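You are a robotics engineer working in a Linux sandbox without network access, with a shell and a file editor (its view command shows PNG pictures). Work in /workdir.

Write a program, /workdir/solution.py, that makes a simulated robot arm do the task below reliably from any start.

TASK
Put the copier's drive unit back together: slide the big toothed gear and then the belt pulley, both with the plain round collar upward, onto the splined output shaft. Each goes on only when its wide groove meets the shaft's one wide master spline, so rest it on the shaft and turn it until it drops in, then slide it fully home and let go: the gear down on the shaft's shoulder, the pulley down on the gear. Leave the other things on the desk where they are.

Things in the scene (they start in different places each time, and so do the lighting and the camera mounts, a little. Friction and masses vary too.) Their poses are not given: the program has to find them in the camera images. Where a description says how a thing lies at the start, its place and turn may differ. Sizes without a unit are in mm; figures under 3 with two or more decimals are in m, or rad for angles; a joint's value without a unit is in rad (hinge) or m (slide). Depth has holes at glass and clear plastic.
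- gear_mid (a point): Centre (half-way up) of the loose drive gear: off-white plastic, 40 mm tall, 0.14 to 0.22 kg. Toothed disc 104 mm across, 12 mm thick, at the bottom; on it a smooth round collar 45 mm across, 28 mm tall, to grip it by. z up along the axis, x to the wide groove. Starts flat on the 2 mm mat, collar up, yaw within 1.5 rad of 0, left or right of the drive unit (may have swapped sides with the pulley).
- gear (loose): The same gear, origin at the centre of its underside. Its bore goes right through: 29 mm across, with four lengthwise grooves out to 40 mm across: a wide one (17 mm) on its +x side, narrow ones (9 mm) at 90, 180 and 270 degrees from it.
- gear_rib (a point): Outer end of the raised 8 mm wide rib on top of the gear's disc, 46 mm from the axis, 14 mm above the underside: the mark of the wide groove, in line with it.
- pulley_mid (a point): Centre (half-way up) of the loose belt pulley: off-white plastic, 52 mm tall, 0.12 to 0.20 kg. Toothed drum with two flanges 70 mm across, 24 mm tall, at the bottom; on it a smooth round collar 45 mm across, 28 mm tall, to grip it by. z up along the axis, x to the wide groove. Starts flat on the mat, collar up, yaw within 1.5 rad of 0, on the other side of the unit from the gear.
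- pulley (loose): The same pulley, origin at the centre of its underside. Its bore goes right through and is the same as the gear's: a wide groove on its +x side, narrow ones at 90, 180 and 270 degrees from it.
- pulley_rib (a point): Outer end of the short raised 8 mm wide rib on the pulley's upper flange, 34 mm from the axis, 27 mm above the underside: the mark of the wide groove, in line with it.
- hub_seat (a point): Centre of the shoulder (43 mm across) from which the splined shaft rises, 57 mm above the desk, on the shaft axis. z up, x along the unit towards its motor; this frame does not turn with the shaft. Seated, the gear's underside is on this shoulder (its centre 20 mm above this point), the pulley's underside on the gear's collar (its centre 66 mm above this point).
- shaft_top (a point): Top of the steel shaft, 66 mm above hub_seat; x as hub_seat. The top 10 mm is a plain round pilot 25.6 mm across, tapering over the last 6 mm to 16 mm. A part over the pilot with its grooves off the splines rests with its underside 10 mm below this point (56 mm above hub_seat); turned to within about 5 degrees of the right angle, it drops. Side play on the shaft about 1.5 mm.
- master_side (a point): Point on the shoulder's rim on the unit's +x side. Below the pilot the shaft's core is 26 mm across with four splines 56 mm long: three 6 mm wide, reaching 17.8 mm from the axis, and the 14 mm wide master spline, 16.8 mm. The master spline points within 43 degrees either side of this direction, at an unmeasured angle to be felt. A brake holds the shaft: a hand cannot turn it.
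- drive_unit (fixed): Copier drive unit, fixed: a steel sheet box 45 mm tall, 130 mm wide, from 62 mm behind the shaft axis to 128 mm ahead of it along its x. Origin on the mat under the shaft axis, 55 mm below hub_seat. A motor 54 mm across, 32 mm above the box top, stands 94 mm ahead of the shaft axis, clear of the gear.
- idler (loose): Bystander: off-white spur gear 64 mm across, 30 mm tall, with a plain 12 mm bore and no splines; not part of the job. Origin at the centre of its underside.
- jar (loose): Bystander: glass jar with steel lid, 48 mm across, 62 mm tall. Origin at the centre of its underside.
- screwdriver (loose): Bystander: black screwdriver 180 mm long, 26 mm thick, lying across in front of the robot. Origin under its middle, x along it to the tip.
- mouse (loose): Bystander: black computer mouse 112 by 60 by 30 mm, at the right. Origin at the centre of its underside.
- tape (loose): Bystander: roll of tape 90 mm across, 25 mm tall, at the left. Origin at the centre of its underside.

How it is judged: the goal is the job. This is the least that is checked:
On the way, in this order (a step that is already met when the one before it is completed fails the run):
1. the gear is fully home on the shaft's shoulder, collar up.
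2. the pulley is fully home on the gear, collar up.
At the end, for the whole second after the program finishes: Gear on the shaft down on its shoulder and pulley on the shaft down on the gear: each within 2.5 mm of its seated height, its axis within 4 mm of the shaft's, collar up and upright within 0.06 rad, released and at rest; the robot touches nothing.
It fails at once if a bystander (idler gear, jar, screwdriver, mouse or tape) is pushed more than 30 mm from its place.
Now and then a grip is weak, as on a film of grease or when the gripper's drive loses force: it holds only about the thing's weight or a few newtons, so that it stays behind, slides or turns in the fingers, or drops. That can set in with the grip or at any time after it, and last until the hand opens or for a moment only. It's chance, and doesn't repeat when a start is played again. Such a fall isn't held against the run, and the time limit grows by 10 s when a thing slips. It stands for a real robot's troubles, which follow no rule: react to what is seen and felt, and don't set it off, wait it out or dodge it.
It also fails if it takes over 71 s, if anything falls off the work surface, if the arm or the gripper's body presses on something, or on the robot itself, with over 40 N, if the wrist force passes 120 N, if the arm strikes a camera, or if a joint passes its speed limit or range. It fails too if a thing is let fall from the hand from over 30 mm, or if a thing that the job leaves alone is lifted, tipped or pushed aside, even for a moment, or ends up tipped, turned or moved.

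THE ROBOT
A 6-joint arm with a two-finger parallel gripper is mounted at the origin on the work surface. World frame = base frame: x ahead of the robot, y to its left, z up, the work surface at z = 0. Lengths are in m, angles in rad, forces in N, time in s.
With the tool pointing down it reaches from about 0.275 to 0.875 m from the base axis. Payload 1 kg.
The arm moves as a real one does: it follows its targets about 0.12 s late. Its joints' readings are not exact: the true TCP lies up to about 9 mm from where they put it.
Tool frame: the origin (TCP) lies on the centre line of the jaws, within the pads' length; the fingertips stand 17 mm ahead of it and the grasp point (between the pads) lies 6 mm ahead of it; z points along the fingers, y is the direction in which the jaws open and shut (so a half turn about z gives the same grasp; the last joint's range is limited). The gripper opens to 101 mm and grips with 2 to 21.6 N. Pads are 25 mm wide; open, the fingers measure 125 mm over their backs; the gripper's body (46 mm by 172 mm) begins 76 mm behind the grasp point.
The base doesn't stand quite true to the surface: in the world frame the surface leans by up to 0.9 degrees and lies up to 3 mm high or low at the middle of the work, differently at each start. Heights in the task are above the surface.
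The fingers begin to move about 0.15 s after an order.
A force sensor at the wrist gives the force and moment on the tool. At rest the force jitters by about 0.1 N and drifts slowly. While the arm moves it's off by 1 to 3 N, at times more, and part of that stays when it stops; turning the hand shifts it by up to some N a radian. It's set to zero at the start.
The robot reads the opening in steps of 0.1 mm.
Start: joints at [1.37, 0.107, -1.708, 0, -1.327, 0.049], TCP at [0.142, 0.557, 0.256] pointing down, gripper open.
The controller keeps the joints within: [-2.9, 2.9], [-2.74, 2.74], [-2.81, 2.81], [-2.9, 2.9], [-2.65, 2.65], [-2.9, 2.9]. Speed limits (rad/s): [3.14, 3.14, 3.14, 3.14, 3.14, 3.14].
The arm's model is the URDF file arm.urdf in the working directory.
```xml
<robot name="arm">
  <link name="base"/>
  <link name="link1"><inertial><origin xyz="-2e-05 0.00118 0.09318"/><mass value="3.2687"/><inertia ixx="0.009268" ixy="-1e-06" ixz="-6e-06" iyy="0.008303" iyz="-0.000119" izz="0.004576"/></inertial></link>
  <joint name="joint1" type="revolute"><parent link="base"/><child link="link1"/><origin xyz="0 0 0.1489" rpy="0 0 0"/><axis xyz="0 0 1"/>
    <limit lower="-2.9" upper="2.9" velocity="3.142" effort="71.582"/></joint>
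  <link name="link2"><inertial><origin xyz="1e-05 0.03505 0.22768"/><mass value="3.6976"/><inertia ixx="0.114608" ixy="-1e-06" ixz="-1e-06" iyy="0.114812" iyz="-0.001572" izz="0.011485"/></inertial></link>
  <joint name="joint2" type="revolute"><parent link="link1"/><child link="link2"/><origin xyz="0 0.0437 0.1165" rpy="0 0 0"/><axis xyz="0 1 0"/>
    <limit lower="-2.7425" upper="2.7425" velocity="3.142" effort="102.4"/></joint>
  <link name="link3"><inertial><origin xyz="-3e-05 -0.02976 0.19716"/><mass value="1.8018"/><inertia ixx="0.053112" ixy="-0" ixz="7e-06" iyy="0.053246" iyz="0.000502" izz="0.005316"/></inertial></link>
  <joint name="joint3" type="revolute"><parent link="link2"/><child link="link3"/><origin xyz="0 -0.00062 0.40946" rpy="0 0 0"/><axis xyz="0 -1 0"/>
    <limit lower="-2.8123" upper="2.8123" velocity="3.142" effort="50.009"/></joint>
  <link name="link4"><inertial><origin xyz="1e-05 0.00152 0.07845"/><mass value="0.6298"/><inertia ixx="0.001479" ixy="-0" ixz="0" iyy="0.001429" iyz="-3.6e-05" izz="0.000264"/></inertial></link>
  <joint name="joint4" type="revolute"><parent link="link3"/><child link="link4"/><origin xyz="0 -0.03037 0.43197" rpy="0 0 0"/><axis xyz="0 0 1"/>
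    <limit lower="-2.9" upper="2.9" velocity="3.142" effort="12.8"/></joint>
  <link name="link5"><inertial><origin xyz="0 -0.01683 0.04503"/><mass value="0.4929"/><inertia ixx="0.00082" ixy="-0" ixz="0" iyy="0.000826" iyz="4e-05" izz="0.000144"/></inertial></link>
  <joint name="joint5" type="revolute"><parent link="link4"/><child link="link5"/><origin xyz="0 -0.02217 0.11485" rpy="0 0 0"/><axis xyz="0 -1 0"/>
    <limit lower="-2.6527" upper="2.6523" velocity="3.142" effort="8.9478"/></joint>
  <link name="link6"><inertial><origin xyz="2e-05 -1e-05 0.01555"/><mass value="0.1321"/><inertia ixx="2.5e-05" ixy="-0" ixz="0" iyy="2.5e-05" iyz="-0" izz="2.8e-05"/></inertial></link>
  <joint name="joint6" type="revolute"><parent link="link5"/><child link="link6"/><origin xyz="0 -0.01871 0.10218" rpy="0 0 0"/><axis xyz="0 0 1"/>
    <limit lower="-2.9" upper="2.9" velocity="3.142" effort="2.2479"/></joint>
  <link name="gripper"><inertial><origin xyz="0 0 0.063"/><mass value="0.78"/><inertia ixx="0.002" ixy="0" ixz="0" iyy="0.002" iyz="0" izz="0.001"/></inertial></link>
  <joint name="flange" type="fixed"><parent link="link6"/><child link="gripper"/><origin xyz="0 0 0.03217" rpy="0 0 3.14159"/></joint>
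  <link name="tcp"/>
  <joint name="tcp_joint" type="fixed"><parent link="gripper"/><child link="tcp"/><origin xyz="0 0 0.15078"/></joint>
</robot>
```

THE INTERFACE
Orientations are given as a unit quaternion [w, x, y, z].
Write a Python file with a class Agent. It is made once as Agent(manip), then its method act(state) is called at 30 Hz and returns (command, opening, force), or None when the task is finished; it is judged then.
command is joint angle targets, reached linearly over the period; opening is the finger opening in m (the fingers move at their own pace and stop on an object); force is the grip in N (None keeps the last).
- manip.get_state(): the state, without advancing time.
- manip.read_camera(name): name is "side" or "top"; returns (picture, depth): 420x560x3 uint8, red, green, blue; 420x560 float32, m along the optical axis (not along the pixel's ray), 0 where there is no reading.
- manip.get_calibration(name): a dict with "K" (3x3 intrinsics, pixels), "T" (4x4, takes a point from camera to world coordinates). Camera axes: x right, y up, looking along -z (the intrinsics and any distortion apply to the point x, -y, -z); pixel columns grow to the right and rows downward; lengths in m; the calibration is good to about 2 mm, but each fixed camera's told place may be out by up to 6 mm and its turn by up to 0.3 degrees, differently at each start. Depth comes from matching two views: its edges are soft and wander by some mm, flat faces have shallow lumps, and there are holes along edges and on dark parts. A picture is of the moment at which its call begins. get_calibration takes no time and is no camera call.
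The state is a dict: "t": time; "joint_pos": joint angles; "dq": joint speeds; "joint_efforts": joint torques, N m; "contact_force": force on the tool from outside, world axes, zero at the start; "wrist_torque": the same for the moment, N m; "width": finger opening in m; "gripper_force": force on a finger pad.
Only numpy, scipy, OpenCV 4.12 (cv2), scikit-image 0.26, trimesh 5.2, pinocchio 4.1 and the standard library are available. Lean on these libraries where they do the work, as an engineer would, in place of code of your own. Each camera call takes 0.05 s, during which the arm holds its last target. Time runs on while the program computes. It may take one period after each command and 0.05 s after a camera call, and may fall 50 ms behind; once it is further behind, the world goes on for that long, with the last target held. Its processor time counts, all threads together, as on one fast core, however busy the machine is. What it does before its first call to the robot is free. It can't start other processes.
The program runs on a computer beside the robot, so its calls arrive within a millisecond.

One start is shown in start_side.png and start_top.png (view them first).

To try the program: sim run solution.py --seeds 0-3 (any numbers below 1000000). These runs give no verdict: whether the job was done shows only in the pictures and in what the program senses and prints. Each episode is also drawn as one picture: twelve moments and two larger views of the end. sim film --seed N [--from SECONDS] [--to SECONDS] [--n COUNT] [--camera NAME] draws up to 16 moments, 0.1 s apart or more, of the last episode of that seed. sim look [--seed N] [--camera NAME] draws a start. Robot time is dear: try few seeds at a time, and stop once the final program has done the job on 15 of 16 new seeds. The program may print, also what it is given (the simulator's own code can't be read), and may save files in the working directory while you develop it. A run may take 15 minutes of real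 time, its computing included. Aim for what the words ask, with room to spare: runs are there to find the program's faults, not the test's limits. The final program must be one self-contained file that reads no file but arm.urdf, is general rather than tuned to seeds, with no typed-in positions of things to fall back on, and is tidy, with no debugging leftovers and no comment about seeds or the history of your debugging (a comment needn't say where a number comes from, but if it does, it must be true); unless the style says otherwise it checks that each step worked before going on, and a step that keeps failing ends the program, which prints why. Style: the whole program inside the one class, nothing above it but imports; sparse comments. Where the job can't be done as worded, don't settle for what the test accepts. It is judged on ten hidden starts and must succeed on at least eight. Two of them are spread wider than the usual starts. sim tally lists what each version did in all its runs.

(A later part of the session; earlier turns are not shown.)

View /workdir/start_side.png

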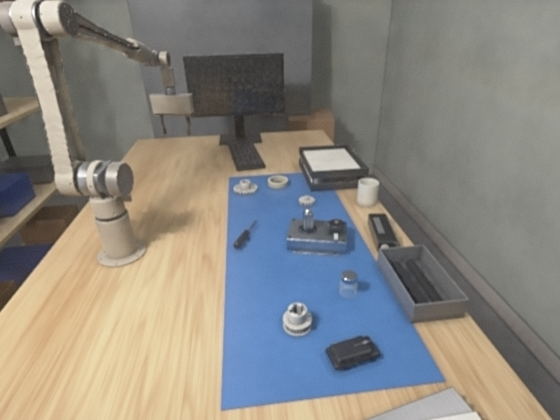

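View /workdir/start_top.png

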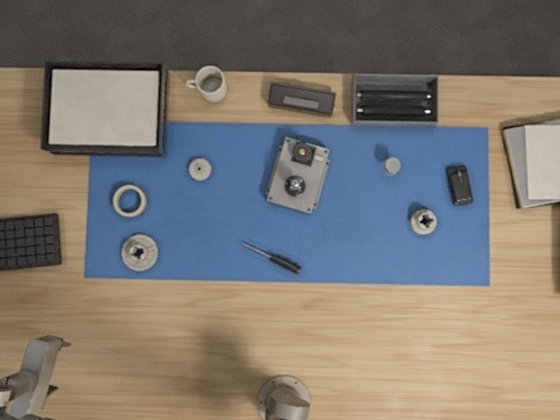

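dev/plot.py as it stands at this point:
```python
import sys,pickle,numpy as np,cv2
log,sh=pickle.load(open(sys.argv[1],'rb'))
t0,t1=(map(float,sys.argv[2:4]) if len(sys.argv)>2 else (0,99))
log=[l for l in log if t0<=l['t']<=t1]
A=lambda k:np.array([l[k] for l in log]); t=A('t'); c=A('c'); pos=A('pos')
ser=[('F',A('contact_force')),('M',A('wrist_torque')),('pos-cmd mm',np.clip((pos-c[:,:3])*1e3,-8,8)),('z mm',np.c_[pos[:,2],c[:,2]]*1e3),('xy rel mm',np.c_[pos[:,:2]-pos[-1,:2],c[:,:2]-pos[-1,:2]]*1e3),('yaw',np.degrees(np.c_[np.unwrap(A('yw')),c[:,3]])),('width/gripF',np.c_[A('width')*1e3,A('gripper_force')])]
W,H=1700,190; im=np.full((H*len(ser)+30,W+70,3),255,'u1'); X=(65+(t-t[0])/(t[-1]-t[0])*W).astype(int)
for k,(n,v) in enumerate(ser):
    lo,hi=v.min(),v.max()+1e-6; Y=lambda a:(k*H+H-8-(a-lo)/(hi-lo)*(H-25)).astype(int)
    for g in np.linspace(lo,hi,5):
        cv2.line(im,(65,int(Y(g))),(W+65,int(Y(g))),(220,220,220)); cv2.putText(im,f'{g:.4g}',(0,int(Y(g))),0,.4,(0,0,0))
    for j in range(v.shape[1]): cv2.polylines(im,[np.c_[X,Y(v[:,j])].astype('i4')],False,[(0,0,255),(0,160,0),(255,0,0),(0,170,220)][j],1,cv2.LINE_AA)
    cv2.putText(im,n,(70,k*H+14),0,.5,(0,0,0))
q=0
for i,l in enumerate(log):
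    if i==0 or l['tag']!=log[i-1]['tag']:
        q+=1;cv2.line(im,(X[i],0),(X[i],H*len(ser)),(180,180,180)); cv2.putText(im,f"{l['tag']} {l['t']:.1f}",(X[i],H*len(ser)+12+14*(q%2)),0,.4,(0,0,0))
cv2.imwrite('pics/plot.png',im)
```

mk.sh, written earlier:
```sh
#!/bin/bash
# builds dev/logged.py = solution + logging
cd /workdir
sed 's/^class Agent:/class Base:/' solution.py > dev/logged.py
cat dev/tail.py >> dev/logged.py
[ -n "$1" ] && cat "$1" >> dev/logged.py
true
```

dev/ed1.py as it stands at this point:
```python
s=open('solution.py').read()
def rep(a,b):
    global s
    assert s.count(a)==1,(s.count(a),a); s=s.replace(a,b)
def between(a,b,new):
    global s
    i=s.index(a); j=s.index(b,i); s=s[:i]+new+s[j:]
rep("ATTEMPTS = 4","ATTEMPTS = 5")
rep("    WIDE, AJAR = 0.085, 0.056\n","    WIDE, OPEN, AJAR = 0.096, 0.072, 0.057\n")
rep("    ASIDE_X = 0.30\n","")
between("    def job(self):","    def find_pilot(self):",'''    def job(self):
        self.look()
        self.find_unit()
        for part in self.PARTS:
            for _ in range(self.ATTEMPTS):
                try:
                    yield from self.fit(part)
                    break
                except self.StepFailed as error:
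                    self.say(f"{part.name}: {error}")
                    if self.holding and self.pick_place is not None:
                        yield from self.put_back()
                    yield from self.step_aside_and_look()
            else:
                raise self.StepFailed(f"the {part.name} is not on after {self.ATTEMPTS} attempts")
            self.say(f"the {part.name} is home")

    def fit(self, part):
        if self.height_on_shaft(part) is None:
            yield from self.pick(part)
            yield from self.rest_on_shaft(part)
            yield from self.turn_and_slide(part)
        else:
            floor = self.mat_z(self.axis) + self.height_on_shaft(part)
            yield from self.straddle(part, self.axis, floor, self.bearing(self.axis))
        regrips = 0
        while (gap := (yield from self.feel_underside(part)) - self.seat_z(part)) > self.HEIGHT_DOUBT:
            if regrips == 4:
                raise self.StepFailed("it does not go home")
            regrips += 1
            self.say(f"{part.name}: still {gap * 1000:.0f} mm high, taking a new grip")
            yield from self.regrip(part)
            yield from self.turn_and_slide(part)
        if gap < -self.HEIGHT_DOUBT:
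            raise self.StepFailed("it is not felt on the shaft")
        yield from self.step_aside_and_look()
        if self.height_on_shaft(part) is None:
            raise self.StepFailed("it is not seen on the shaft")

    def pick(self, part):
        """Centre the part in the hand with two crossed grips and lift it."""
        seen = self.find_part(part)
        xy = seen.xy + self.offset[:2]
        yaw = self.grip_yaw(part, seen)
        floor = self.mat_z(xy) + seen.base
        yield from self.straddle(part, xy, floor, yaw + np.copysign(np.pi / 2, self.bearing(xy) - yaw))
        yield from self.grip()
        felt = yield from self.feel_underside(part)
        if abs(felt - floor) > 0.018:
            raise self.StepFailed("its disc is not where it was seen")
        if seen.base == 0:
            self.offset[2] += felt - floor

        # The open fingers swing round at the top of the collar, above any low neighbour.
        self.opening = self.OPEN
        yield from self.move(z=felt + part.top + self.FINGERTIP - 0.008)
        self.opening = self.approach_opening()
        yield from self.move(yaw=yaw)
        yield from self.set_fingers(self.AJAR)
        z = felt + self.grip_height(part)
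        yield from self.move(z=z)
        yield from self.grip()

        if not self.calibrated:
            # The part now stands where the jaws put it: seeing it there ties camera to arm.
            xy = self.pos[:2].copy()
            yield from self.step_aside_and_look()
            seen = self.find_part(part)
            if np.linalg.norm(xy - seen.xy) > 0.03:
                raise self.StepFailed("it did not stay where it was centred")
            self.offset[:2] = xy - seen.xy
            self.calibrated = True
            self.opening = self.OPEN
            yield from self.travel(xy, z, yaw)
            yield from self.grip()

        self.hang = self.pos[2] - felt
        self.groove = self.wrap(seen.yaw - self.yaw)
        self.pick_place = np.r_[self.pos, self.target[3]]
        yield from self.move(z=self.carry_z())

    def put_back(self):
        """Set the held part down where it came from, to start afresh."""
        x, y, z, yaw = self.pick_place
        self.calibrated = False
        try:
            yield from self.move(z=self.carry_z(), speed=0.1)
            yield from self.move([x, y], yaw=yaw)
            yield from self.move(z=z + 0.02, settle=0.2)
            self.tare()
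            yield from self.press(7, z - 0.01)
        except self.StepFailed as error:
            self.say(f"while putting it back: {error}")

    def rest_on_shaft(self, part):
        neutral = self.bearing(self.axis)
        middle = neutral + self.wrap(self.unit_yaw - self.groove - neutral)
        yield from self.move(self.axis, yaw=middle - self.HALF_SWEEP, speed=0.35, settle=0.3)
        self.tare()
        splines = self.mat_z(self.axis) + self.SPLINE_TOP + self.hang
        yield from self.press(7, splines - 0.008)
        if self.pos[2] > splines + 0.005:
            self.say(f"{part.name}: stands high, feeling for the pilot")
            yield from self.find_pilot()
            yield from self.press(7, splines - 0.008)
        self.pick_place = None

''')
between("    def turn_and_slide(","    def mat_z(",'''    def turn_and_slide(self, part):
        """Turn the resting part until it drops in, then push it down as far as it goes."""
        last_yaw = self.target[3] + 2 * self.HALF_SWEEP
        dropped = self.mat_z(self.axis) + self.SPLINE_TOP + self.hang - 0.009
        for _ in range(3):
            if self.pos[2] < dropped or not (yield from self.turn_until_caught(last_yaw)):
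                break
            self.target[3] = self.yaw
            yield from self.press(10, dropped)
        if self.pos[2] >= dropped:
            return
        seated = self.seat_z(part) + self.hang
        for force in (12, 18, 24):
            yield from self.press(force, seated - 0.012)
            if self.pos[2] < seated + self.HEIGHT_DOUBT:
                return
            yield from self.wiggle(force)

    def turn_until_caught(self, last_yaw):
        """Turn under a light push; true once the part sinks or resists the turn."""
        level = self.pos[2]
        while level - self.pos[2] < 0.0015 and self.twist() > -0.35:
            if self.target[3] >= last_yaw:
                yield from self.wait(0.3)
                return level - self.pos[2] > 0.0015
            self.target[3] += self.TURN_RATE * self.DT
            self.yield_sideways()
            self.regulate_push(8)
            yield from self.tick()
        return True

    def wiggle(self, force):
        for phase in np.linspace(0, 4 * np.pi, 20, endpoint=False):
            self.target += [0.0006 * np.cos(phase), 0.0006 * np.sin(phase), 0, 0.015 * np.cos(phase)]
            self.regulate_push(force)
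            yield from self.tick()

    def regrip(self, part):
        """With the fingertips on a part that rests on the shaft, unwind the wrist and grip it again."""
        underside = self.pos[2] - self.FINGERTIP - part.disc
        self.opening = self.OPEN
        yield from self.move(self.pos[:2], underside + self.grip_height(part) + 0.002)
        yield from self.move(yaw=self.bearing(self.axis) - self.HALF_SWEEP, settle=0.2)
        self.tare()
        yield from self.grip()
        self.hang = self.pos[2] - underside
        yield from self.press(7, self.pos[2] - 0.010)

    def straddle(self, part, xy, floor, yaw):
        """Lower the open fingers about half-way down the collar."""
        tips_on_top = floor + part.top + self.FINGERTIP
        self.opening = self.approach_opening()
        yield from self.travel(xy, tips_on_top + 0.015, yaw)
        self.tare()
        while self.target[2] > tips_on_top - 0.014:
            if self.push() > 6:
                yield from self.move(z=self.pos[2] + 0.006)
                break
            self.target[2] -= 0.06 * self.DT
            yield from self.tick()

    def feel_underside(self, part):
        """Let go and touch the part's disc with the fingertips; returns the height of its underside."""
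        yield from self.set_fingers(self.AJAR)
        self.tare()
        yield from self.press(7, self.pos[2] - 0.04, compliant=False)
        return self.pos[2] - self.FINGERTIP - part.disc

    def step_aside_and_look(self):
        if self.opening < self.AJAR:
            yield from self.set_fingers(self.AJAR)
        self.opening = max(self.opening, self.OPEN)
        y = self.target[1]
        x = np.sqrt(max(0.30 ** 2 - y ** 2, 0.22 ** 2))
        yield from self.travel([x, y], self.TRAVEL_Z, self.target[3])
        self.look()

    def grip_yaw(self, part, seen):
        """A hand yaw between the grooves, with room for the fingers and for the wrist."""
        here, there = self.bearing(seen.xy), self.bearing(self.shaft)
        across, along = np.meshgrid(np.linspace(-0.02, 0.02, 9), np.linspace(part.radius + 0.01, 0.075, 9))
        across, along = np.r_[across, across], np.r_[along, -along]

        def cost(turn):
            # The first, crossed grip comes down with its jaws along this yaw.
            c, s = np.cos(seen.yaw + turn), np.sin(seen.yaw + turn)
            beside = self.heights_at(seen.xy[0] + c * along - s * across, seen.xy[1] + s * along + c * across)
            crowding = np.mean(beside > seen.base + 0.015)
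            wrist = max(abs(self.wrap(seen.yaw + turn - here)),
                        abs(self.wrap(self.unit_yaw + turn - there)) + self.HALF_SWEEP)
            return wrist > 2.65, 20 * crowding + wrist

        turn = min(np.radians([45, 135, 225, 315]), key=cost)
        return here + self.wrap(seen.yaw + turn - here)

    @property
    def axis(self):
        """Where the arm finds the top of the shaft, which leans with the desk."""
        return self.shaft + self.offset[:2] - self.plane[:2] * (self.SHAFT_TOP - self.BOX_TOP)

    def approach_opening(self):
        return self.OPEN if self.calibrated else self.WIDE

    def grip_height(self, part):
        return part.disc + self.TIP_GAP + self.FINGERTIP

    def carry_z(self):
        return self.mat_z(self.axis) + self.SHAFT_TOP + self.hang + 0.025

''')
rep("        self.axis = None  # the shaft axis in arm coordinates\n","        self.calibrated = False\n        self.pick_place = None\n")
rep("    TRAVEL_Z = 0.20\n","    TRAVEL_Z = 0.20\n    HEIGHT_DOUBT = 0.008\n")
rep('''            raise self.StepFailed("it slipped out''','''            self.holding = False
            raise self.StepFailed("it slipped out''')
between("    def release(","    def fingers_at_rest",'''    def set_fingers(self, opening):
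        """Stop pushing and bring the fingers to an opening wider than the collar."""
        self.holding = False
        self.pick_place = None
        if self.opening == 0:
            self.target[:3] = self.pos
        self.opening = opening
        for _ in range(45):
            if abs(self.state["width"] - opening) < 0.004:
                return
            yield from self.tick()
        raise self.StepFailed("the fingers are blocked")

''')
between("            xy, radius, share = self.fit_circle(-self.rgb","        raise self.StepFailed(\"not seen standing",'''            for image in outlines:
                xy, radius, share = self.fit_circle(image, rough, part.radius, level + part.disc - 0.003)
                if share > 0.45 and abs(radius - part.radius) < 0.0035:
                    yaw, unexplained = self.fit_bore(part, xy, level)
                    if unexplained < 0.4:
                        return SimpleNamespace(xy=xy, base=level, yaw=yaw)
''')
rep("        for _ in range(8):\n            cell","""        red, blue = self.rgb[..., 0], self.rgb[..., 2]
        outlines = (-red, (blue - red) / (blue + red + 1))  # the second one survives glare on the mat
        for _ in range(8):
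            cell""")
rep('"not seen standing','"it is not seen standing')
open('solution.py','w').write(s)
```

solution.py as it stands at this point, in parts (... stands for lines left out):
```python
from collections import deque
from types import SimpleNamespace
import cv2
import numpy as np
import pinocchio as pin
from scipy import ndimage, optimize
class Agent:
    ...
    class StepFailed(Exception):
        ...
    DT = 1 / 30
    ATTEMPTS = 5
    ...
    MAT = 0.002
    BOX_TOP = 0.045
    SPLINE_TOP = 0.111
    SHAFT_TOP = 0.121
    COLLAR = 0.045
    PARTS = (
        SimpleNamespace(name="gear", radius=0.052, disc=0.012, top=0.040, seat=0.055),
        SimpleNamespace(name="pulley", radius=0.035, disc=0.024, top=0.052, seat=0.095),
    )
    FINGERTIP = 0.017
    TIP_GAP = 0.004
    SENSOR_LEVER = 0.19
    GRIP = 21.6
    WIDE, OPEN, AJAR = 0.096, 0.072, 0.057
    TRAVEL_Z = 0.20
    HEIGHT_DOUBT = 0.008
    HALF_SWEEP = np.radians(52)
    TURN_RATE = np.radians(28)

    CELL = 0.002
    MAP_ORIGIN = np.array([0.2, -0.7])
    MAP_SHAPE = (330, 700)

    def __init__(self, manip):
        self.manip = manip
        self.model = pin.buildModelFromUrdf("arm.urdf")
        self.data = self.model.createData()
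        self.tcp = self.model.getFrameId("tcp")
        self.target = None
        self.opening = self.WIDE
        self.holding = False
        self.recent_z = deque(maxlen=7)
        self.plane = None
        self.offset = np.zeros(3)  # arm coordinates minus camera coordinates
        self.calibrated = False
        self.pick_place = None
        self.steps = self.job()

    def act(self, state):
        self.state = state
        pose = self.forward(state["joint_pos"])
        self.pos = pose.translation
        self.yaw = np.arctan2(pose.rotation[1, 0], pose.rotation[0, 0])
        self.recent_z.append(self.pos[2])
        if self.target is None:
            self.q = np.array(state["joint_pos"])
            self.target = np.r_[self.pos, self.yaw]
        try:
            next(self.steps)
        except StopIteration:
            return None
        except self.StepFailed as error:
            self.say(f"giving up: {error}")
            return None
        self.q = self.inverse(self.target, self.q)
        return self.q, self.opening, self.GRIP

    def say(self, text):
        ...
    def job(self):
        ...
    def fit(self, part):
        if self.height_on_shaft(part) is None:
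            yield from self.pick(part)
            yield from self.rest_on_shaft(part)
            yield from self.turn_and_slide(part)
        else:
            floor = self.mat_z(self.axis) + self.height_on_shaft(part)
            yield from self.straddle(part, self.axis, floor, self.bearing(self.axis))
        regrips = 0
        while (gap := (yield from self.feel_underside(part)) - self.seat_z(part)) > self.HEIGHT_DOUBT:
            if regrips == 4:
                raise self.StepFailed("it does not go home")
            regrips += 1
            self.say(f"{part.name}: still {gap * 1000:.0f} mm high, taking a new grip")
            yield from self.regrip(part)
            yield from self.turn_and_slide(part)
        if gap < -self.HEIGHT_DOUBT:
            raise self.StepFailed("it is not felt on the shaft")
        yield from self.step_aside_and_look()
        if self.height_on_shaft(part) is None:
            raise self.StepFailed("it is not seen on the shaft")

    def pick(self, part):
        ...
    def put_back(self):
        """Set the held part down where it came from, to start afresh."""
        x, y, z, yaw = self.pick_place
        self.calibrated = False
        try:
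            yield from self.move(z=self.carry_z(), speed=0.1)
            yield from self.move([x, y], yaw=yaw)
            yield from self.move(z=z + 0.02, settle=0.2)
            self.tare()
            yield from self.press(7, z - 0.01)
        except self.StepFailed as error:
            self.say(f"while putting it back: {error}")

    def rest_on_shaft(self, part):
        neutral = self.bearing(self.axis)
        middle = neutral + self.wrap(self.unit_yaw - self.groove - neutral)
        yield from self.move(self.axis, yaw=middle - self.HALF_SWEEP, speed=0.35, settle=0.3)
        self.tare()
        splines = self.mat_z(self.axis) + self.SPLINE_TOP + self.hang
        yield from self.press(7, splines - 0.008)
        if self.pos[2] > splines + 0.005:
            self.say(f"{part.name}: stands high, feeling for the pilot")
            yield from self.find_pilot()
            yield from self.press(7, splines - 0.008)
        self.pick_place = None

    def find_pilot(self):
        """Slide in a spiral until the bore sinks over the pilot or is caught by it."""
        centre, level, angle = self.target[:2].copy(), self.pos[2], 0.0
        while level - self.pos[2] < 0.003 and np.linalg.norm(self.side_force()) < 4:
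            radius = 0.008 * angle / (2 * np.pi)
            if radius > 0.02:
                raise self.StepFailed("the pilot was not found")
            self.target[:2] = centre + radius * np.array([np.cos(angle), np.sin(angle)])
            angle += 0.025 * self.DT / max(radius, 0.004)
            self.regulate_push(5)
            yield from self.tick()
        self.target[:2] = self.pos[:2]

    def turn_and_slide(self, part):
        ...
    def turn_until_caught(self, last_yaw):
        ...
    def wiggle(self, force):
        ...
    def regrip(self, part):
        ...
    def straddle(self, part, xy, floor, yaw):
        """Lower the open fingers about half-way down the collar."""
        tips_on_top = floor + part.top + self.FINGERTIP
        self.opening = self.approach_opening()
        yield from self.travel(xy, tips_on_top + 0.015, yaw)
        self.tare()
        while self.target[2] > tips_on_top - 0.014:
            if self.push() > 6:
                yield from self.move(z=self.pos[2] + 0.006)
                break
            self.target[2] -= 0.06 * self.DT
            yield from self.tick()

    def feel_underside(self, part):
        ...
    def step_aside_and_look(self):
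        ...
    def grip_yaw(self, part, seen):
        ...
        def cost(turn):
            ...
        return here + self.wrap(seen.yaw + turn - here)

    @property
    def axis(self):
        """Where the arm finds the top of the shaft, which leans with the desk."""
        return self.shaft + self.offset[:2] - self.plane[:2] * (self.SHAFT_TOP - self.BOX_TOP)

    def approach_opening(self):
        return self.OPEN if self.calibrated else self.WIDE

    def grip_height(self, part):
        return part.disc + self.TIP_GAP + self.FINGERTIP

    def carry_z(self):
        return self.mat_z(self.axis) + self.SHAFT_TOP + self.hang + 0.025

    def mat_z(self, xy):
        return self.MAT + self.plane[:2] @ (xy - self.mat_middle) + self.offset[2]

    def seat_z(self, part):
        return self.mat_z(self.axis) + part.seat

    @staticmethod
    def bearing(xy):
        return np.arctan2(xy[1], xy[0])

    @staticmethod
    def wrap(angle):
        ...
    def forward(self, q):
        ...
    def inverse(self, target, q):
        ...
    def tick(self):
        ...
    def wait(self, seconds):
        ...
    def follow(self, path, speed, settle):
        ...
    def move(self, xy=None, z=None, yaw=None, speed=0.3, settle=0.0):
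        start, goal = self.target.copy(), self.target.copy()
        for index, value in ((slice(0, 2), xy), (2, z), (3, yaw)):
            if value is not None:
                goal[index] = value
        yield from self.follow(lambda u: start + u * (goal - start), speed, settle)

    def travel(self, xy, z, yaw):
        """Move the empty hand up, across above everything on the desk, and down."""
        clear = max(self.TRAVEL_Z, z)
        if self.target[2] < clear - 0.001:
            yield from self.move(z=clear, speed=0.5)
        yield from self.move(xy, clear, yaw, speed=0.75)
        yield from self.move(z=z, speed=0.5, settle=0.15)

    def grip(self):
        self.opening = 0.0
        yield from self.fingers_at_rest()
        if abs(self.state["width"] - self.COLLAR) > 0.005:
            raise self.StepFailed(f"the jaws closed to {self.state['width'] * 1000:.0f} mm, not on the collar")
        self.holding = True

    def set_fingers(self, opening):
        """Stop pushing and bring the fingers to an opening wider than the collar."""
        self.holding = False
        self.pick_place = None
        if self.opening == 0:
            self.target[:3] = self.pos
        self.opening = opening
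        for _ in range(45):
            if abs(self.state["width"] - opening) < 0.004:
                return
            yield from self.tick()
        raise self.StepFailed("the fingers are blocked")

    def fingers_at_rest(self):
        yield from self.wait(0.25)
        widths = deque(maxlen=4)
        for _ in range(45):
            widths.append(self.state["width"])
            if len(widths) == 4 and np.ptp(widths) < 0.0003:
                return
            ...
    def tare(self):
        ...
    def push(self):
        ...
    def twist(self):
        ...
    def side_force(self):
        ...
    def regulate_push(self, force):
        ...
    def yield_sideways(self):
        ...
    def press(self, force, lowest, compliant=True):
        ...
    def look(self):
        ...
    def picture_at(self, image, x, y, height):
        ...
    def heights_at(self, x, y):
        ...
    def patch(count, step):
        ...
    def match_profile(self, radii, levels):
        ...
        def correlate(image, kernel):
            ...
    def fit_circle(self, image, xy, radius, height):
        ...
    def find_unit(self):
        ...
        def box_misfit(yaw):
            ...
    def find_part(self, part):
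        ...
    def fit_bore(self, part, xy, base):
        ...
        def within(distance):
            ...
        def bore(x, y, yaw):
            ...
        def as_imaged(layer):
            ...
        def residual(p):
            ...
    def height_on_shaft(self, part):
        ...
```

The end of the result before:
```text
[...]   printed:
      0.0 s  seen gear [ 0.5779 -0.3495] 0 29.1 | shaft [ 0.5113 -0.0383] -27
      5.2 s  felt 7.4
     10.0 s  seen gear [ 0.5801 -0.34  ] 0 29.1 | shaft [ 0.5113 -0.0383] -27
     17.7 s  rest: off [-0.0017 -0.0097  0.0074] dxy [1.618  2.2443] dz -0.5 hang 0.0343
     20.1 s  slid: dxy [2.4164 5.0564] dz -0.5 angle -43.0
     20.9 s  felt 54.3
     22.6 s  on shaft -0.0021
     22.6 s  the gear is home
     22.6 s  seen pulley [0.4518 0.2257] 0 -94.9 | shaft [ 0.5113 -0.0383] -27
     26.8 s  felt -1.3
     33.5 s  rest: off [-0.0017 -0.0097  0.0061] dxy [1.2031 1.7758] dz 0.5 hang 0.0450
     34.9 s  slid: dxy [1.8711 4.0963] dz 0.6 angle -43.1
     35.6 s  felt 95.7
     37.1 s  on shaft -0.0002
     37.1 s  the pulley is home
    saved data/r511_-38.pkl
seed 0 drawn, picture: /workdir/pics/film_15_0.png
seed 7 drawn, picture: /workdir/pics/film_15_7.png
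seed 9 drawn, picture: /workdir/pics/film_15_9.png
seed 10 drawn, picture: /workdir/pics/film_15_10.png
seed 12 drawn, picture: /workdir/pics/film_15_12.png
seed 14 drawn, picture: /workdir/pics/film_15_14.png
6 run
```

```bash
cd /workdir; cat > dev/gf.py <<'E'
import pickle,glob,sys,numpy as np
for f in (sys.argv[1:] or sorted(glob.glob('data/r*.pkl'))):
    log,_=pickle.load(open(f,'rb'))
    h=[l for i,l in enumerate(log) if i>25 and all(k['open']==0 for k in log[i-25:i+1])]
    print(f,min(l['gripper_force'] for l in h),min(l['width'] for l in h),max(l['width'] for l in h))
E
python3 dev/gf.py
cat > dev/ed2.py <<'E'
exec(open('dev/ed1.py').read().split('rep("ATTEMPTS')[0])
rep("np.radians(52)","np.radians(55)")
rep("tips_on_top - 0.014","tips_on_top - 0.012")
rep("""            yield from self.press(7, splines - 0.008)
        self.pick_place = None
""","""            yield from self.press(7, splines - 0.008)
        if self.pos[2] < splines - self.HEIGHT_DOUBT - 0.004:
            raise self.StepFailed("it did not land on the shaft")
        self.felt_axis = self.pos[:2].copy()
        self.pick_place = None
""".replace("""        if self.pos[2] < splines - self.HEIGHT_DOUBT - 0.004:
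            raise self.StepFailed("it did not land on the shaft")
""",""))
rep("""        return self.shaft + self.offset[:2] - self.plane""","""        if self.felt_axis is not None:
            return self.felt_axis
        return self.shaft + self.offset[:2] - self.plane""")
rep("        self.pick_place = None\n        self.steps","        self.felt_axis = None\n        self.pick_place = None\n        self.steps")
rep("""        self.calibrated = False
        try:""","""        self.calibrated, self.felt_axis = False, None
        try:""")
open('solution.py','w').write(s)
E
python3 dev/ed2.py
cat > dev/inj1.py <<'E'
L=Agent
class Agent(L):
    def rest_on_shaft(s,p):
        if p.name=='gear': s.felt_axis=s.axis+[0.008,0.009]
        else: s.felt_axis=s.axis+[-0.010,0.004]; s.groove+=np.pi/2
        yield from super().rest_on_shaft(p)
E
dev/mk.sh dev/inj1.py; sim run dev/logged.py --seeds 3
cat > dev/inj2.py <<'E'
L=Agent
class Agent(L):
    done=(); until=-1
    def rest_on_shaft(s,p):
        s.arm=p.name if p.name not in s.done else None
        yield from super().rest_on_shaft(p)
    arm=None
    def act(s,st):
        r=super().act(st)
        if r is None: return r
        if s.arm and np.linalg.norm(s.pos[:2]-s.axis)<DIST[s.arm]:
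            s.done+=(s.arm,); s.arm=None; s.until=st['t']+0.25; s.say('INJECT drop')
        return (r[0],0.05,r[2]) if st['t']<s.until else r
DIST=dict(gear=0.24,pulley=0.22)
E
dev/mk.sh dev/inj2.py; sim run dev/logged.py --seeds 4
```

```text
data/r511_-38.pkl 21.52119454520289 0.044137 0.044238
data/r515_-142.pkl 21.589879261009628 0.044137 0.044137
data/r539_-114.pkl 21.585426094243303 0.044137 0.044137
data/r548_-39.pkl 21.53631255176151 0.044137 0.044238
data/r571_11.pkl 21.562249994894955 0.044137 0.044137
data/r607_7.pkl 21.568546980477095 0.044137 0.044137
data/r634_117.pkl 21.456477261381224 0.044137 0.044238
data/r649_-51.pkl 21.433316410984844 0.044137 0.044238
seed 3: ran (55.82 s, 0.35 s of it while the program computed)
  peaks (forces smoothed over 0.04 s; joint_speed as a share of its limit): {'wrist_N': 14.07, 'joint_speed': 0.72}
  printed:
      0.0 s  seen gear [ 0.4995 -0.4194] 0 -57.3 | shaft [0.4968 0.0523] 6
      5.6 s  felt 1.8
     10.2 s  seen gear [ 0.5016 -0.4189] 0 -57.5 | shaft [0.4968 0.0523] 6
     17.6 s  gear: stands high, feeling for the pilot
     19.3 s  rest: off [-0.0017 -0.001   0.0018] dxy [-3.3375 -4.8404] dz 0.7 hang 0.0344
     23.6 s  slid: dxy [ 3.6199 -1.0105] dz 0.9 angle 7.0
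     24.6 s  felt 55.4
     26.2 s  on shaft -0.0022
     26.2 s  the gear is home
     26.2 s  seen pulley [0.4551 0.2549] 0 3.9 | shaft [0.4968 0.0523] 6
     31.0 s  felt 0.8
     37.5 s  pulley: stands high, feeling for the pilot
     42.5 s  rest: off [-0.0017 -0.001   0.0026] dxy [12.25   -5.4831] dz 0.1 hang 0.0451
     46.7 s  slid: dxy [-2.3267  1.3891] dz 15.8 angle 55.0
     47.5 s  felt 110.4
     47.5 s  pulley: still 15 mm high, taking a new grip
     51.9 s  slid: dxy [-3.6669  0.1762] dz -0.8 angle 29.7
     52.8 s  felt 94.4
     54.3 s  on shaft 0.0010
     54.3 s  the pulley is home
    saved data/r497_52.pkl
seed 3 drawn, picture: /workdir/pics/film_16_3.png
1 run
seed 4: ran (62.8 s, 0.63 s of it while the program computed)
  peaks (forces smoothed over 0.04 s; joint_speed as a share of its limit): {'wrist_N': 13.01, 'joint_speed': 0.71}
  printed:
      0.0 s  seen gear [ 0.4832 -0.228 ] 0 -69.1 | shaft [ 0.5579 -0.0285] -24
      5.0 s  felt 6.5
      9.7 s  seen gear [ 0.4756 -0.2226] 0 -66.9 | shaft [ 0.5579 -0.0285] -24
     12.9 s  INJECT drop
     13.5 s  gear: it slipped out of the fingers
     15.4 s  seen gear [ 0.4746 -0.2121] 0 -69.9 | shaft [ 0.5579 -0.0285] -24
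     19.7 s  felt 0.0
     26.1 s  rest: off [ 0.0083 -0.0058  0.0065] dxy [0.2712 0.305 ] dz 0.5 hang 0.0331
     30.9 s  slid: dxy [-0.1691  0.4735] dz 0.5 angle 22.1
     31.6 s  felt 55.6
     33.4 s  on shaft -0.0019
     33.4 s  the gear is home
     33.4 s  seen pulley [0.5866 0.2854] 0 3.4 | shaft [ 0.5579 -0.0285] -24
     38.4 s  felt 1.0
     42.1 s  INJECT drop
     42.7 s  pulley: it slipped out of the fingers
     44.4 s  seen pulley [0.5843 0.0808] 0 -43.0 | shaft [ 0.5579 -0.0285] -24
     49.0 s  felt -0.4
     55.2 s  rest: off [ 0.0083 -0.0058  0.007 ] dxy [0.3211 0.088 ] dz -0.1 hang 0.0450
     58.9 s  slid: dxy [-2.3237  1.5033] dz 0.0 angle 22.9
     59.6 s  felt 95.1
     61.3 s  on shaft -0.0014
     61.3 s  the pulley is home
    saved data/r558_-28.pkl
seed 4 drawn, picture: /workdir/pics/film_17_4.png
1 run
```

```bash
cd /workdir; python3 dev/plot.py data/r497_52.pkl 35 54; sim film --seed 4 --from 41.8 --to 50 --n 16
```

View /workdir/pics/plot.png

View /workdir/pics/film_17_4.png

```text
picture: /workdir/pics/part_0_4.png
```

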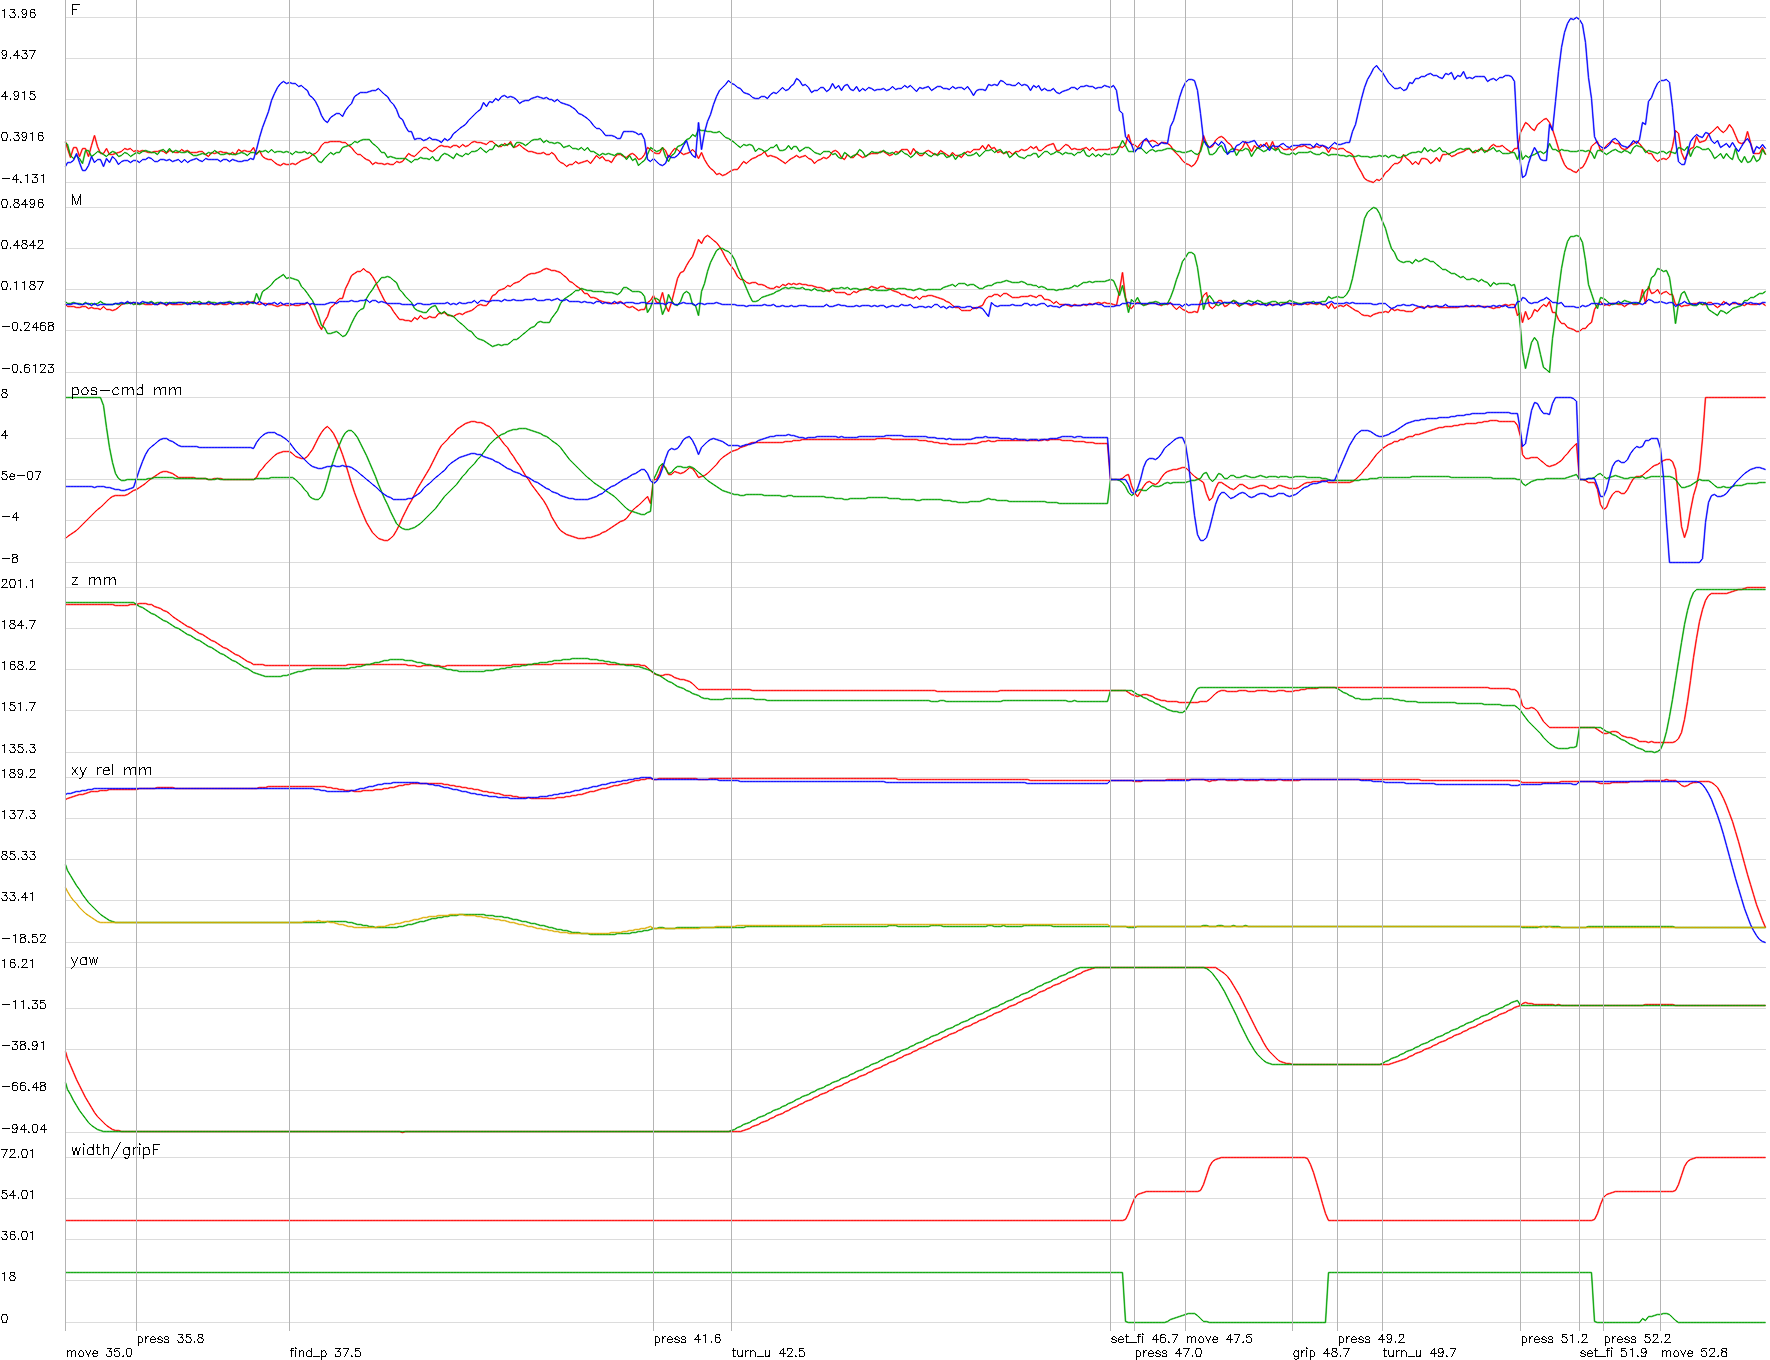

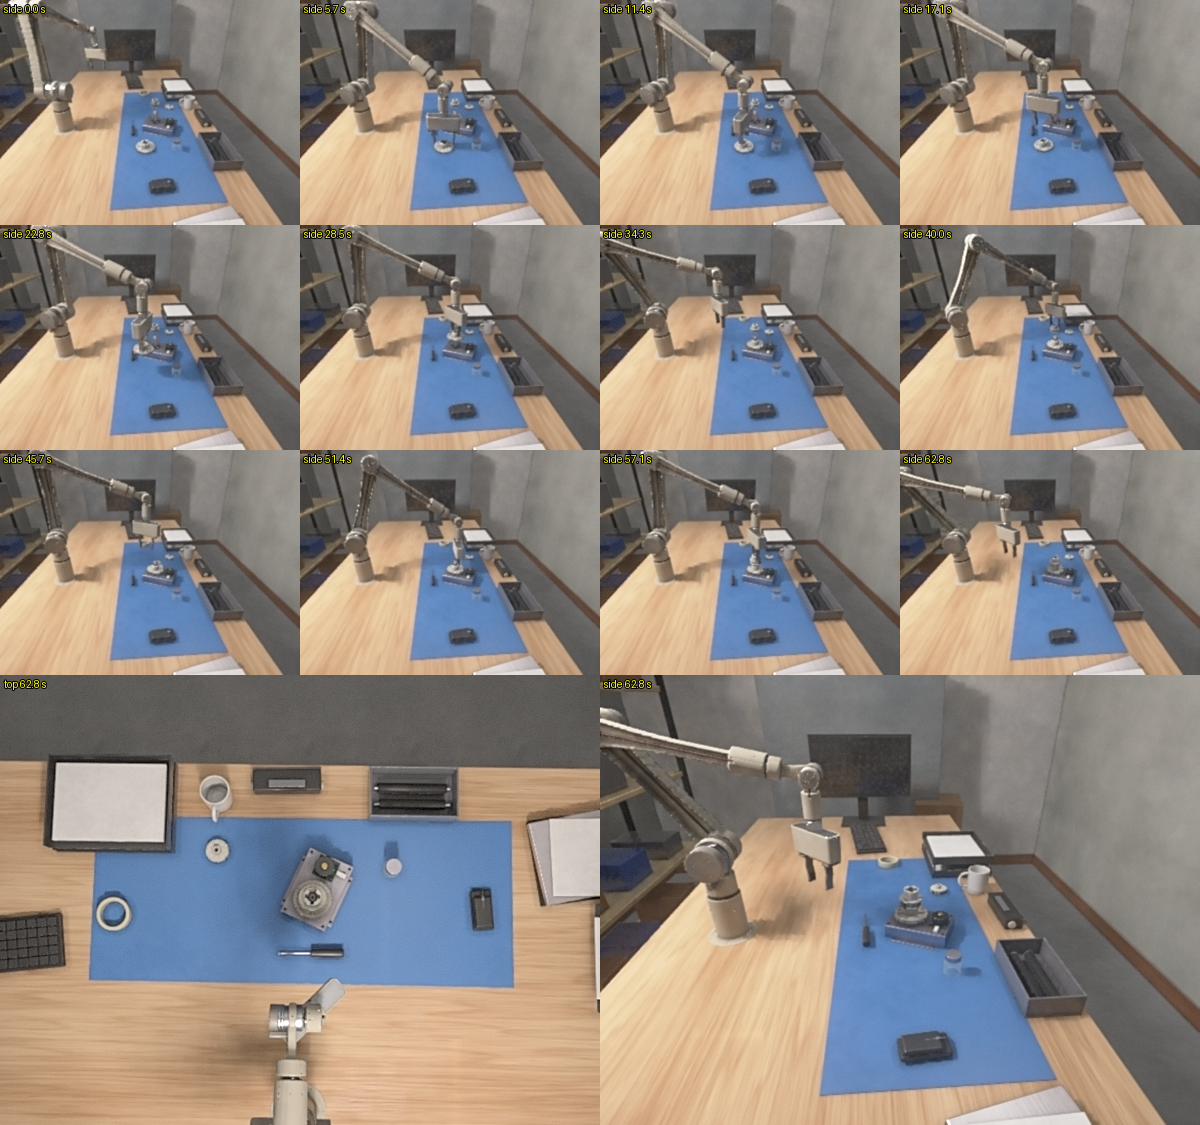

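```bash
cd /workdir; cat > dev/ed3.py <<'E'
exec(open('dev/ed1.py').read().split('rep("ATTEMPTS')[0])
between("        self.yaw = np.arctan2(pose","        try:\n            next",'''        heading = np.arctan2(pose.rotation[1, 0], pose.rotation[0, 0])
        if self.target is None:
            self.q = np.array(state["joint_pos"])
            self.target = np.r_[self.pos, heading]
        self.yaw = self.target[3] + self.wrap(heading - self.target[3])
        self.recent_z.append(self.pos[2])
''')
rep("        self.felt_axis = None\n        self.pick_place","        self.felt_axis = None\n        self.felt_base = None\n        self.pick_place")
s=s.replace("self.mat_z(self.axis)","self.base_z")
rep('''    def seat_z(self, part):
        return self.base_z + part.seat

''','''    def seat_z(self, part):
        return self.base_z + part.seat

''')
rep('''    def approach_opening(self):''','''    @property
    def base_z(self):
        """The arm's z for the mat under the shaft."""
        return self.mat_z(self.axis) if self.felt_base is None else self.felt_base

    def approach_opening(self):''')
rep('''            raise self.StepFailed("it is not felt on the shaft")
''','''            raise self.StepFailed("it is not felt on the shaft")
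        self.felt_base = self.base_z + gap
''')
rep("np.linalg.norm(self.side_force()) < 4:","np.linalg.norm(self.side_force()) < 6:")
rep("self.regulate_push(5)","self.regulate_push(6)")
between("    def travel(","    def set_fingers",'''    def travel(self, xy, z, yaw):
        """Move the empty hand up, round the base above everything on the desk, and down."""
        clear = max(self.TRAVEL_Z, z)
        if self.target[2] < clear - 0.001:
            yield from self.move(z=clear, speed=0.5)
        start = np.r_[np.hypot(*self.target[:2]), self.bearing(self.target), self.target[2:]]
        goal = np.r_[np.hypot(*xy), self.bearing(xy), clear, yaw]

        def arc(u):
            radius, angle, *rest = start + u * (goal - start)
            return np.r_[radius * np.cos(angle), radius * np.sin(angle), rest]

        yield from self.follow(arc, speed=0.75, settle=0)
        yield from self.move(z=z, speed=0.5, settle=0.15)

    def grip(self):
        for _ in range(3):
            self.opening = 0.0
            yield from self.fingers_at_rest()
            width, force = self.state["width"], self.state["gripper_force"]
            if abs(width - self.COLLAR) < 0.005 and force > self.GRIP / 2:
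                self.holding = True
                return
            self.say(f"poor grip: {width * 1000:.0f} mm, {force:.0f} N")
            if width < self.COLLAR - 0.008:
                break
            yield from self.set_fingers(max(self.AJAR, width + 0.01))
        raise self.StepFailed("no firm grip on the collar")

''')
rep("max(self.AJAR, width + 0.01))","np.clip(width + 0.01, self.AJAR, self.WIDE))")
open('solution.py','w').write(s)
E
python3 dev/ed3.py
cat > dev/inj3.py <<'E'
L=Agent
class Agent(L):
    # gear: let go just above the shaft; pulley: hangs 12 mm low unbeknown
    until=-1; arm=False; did=False; low=False
    def grip_height(s,p): return super().grip_height(p)+(0.012 if s.low else 0)
    def pick(s,p):
        s.low=p.name=='pulley'
        yield from super().pick(p)
        if s.low: s.hang-=0.012
        s.low=False
    def rest_on_shaft(s,p):
        s.arm=not s.did
        yield from super().rest_on_shaft(p)
    def act(s,st):
        r=super().act(st)
        if r is None: return r
        if s.arm and np.linalg.norm(s.pos[:2]-s.axis)<0.003 and s.pos[2]<s.carry_z()-0.005:
            s.did=True; s.arm=False; s.until=st['t']+0.3; s.say('INJECT drop')
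        return (r[0],0.05,r[2]) if st['t']<s.until else r
E
dev/mk.sh dev/inj3.py; sim run dev/logged.py --seeds 13
cat > dev/inj4.py <<'E'
L=Agent
class Agent(L):
    # gear: aim far off (put back); pulley: 2 N grip from the lift until the hand opens
    did=False; weak=False; didw=False
    def rest_on_shaft(s,p):
        if not s.did: s.felt_axis=s.axis+[-0.024,0.022]; s.did=True
        if p.name=='pulley' and not s.didw: s.weak=s.didw=True
        yield from super().rest_on_shaft(p)
    def act(s,st):
        r=super().act(st)
        if r is None: return r
        if r[1]>0: s.weak=False
        return (r[0],r[1],2.0) if s.weak else r
E
dev/mk.sh dev/inj4.py; sim run dev/logged.py --seeds 15
```

```text
seed 13: ran (59.94 s, 0.44 s of it while the program computed)
  peaks (forces smoothed over 0.04 s; joint_speed as a share of its limit): {'wrist_N': 9.93, 'joint_speed': 0.7}
  printed:
      0.0 s  seen gear [ 0.4963 -0.2945] 0 -90.6 | shaft [ 0.6007 -0.0746] -14
      5.6 s  felt 3.9
     10.3 s  seen gear [ 0.5021 -0.2873] 0 -89.0 | shaft [ 0.6007 -0.0746] -14
     15.4 s  INJECT drop
     16.0 s  gear: it slipped out of the fingers
     17.9 s  on shaft 0.0557
     17.9 s  on shaft 0.0557
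     20.9 s  felt 119.0
     20.9 s  gear: still 64 mm high, taking a new grip
     27.0 s  slid: dxy [ 6.4893 -0.1958] dz 54.9 angle -31.5
     29.7 s  felt 74.9
     29.7 s  gear: still 20 mm high, taking a new grip
     31.4 s  poor grip: 30 mm, 23 N
     31.4 s  gear: no firm grip on the collar
     33.6 s  on shaft -0.0036
     33.6 s  on shaft -0.0036
     36.9 s  felt 54.7
     38.7 s  on shaft -0.0042
     38.7 s  the gear is home
     38.7 s  seen pulley [0.4811 0.2565] 0 47.1 | shaft [ 0.6007 -0.0746] -14
     43.0 s  felt -0.4
     50.1 s  pulley: stands high, feeling for the pilot
     51.3 s  rest: off [-0.0052 -0.0076  0.0036] dxy [ 0.8419 -0.604 ] dz 12.1 hang 0.0455
     55.3 s  slid: dxy [1.7723 0.6385] dz 12.2 angle 0.4
     56.7 s  felt 95.1
     58.4 s  on shaft -0.0026
     58.4 s  the pulley is home
    saved data/r601_-75.pkl
seed 13 drawn, picture: /workdir/pics/film_18_13.png
1 run
seed 15: ran (73.55 s, 0.72 s of it while the program computed)
  peaks (forces smoothed over 0.04 s; joint_speed as a share of its limit): {'wrist_N': 12.67, 'joint_speed': 0.72}
  printed:
      0.0 s  seen gear [0.5013 0.2198] 0 -17.9 | shaft [0.5357 0.0128] -24
      4.8 s  felt 1.4
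      9.5 s  seen gear [0.4965 0.2274] 0 -16.5 | shaft [0.5357 0.0128] -24
     15.6 s  gear: stands high, feeling for the pilot
     22.1 s  gear: the pilot was not found
     28.1 s  seen gear [0.4975 0.2285] 0 -17.0 | shaft [0.5357 0.0128] -24
     32.5 s  felt 0.0
     37.1 s  seen gear [0.497  0.2283] 0 -16.9 | shaft [0.5357 0.0128] -24
     43.8 s  rest: off [ 0.0067 -0.0067  0.0014] dxy [ 0.1386 -0.2988] dz 0.6 hang 0.0340
     49.1 s  slid: dxy [-0.0879 -1.4734] dz 0.8 angle 35.1
     50.0 s  felt 55.4
     51.7 s  on shaft -0.0018
     51.7 s  the gear is home
     51.7 s  seen pulley [ 0.4537 -0.1499] 0 80.6 | shaft [0.5357 0.0128] -24
     56.1 s  felt 0.5
     64.9 s  rest: off [ 0.0067 -0.0067  0.0019] dxy [-4.8743 -0.7796] dz -2.3 hang 0.0451
     69.9 s  slid: dxy [ 4.7888 -1.4929] dz -3.8 angle 46.7
     70.4 s  felt 95.1
     72.0 s  on shaft 0.0009
     72.0 s  the pulley is home
    saved data/r536_13.pkl
seed 15 drawn, picture: /workdir/pics/film_19_15.png
1 run
```

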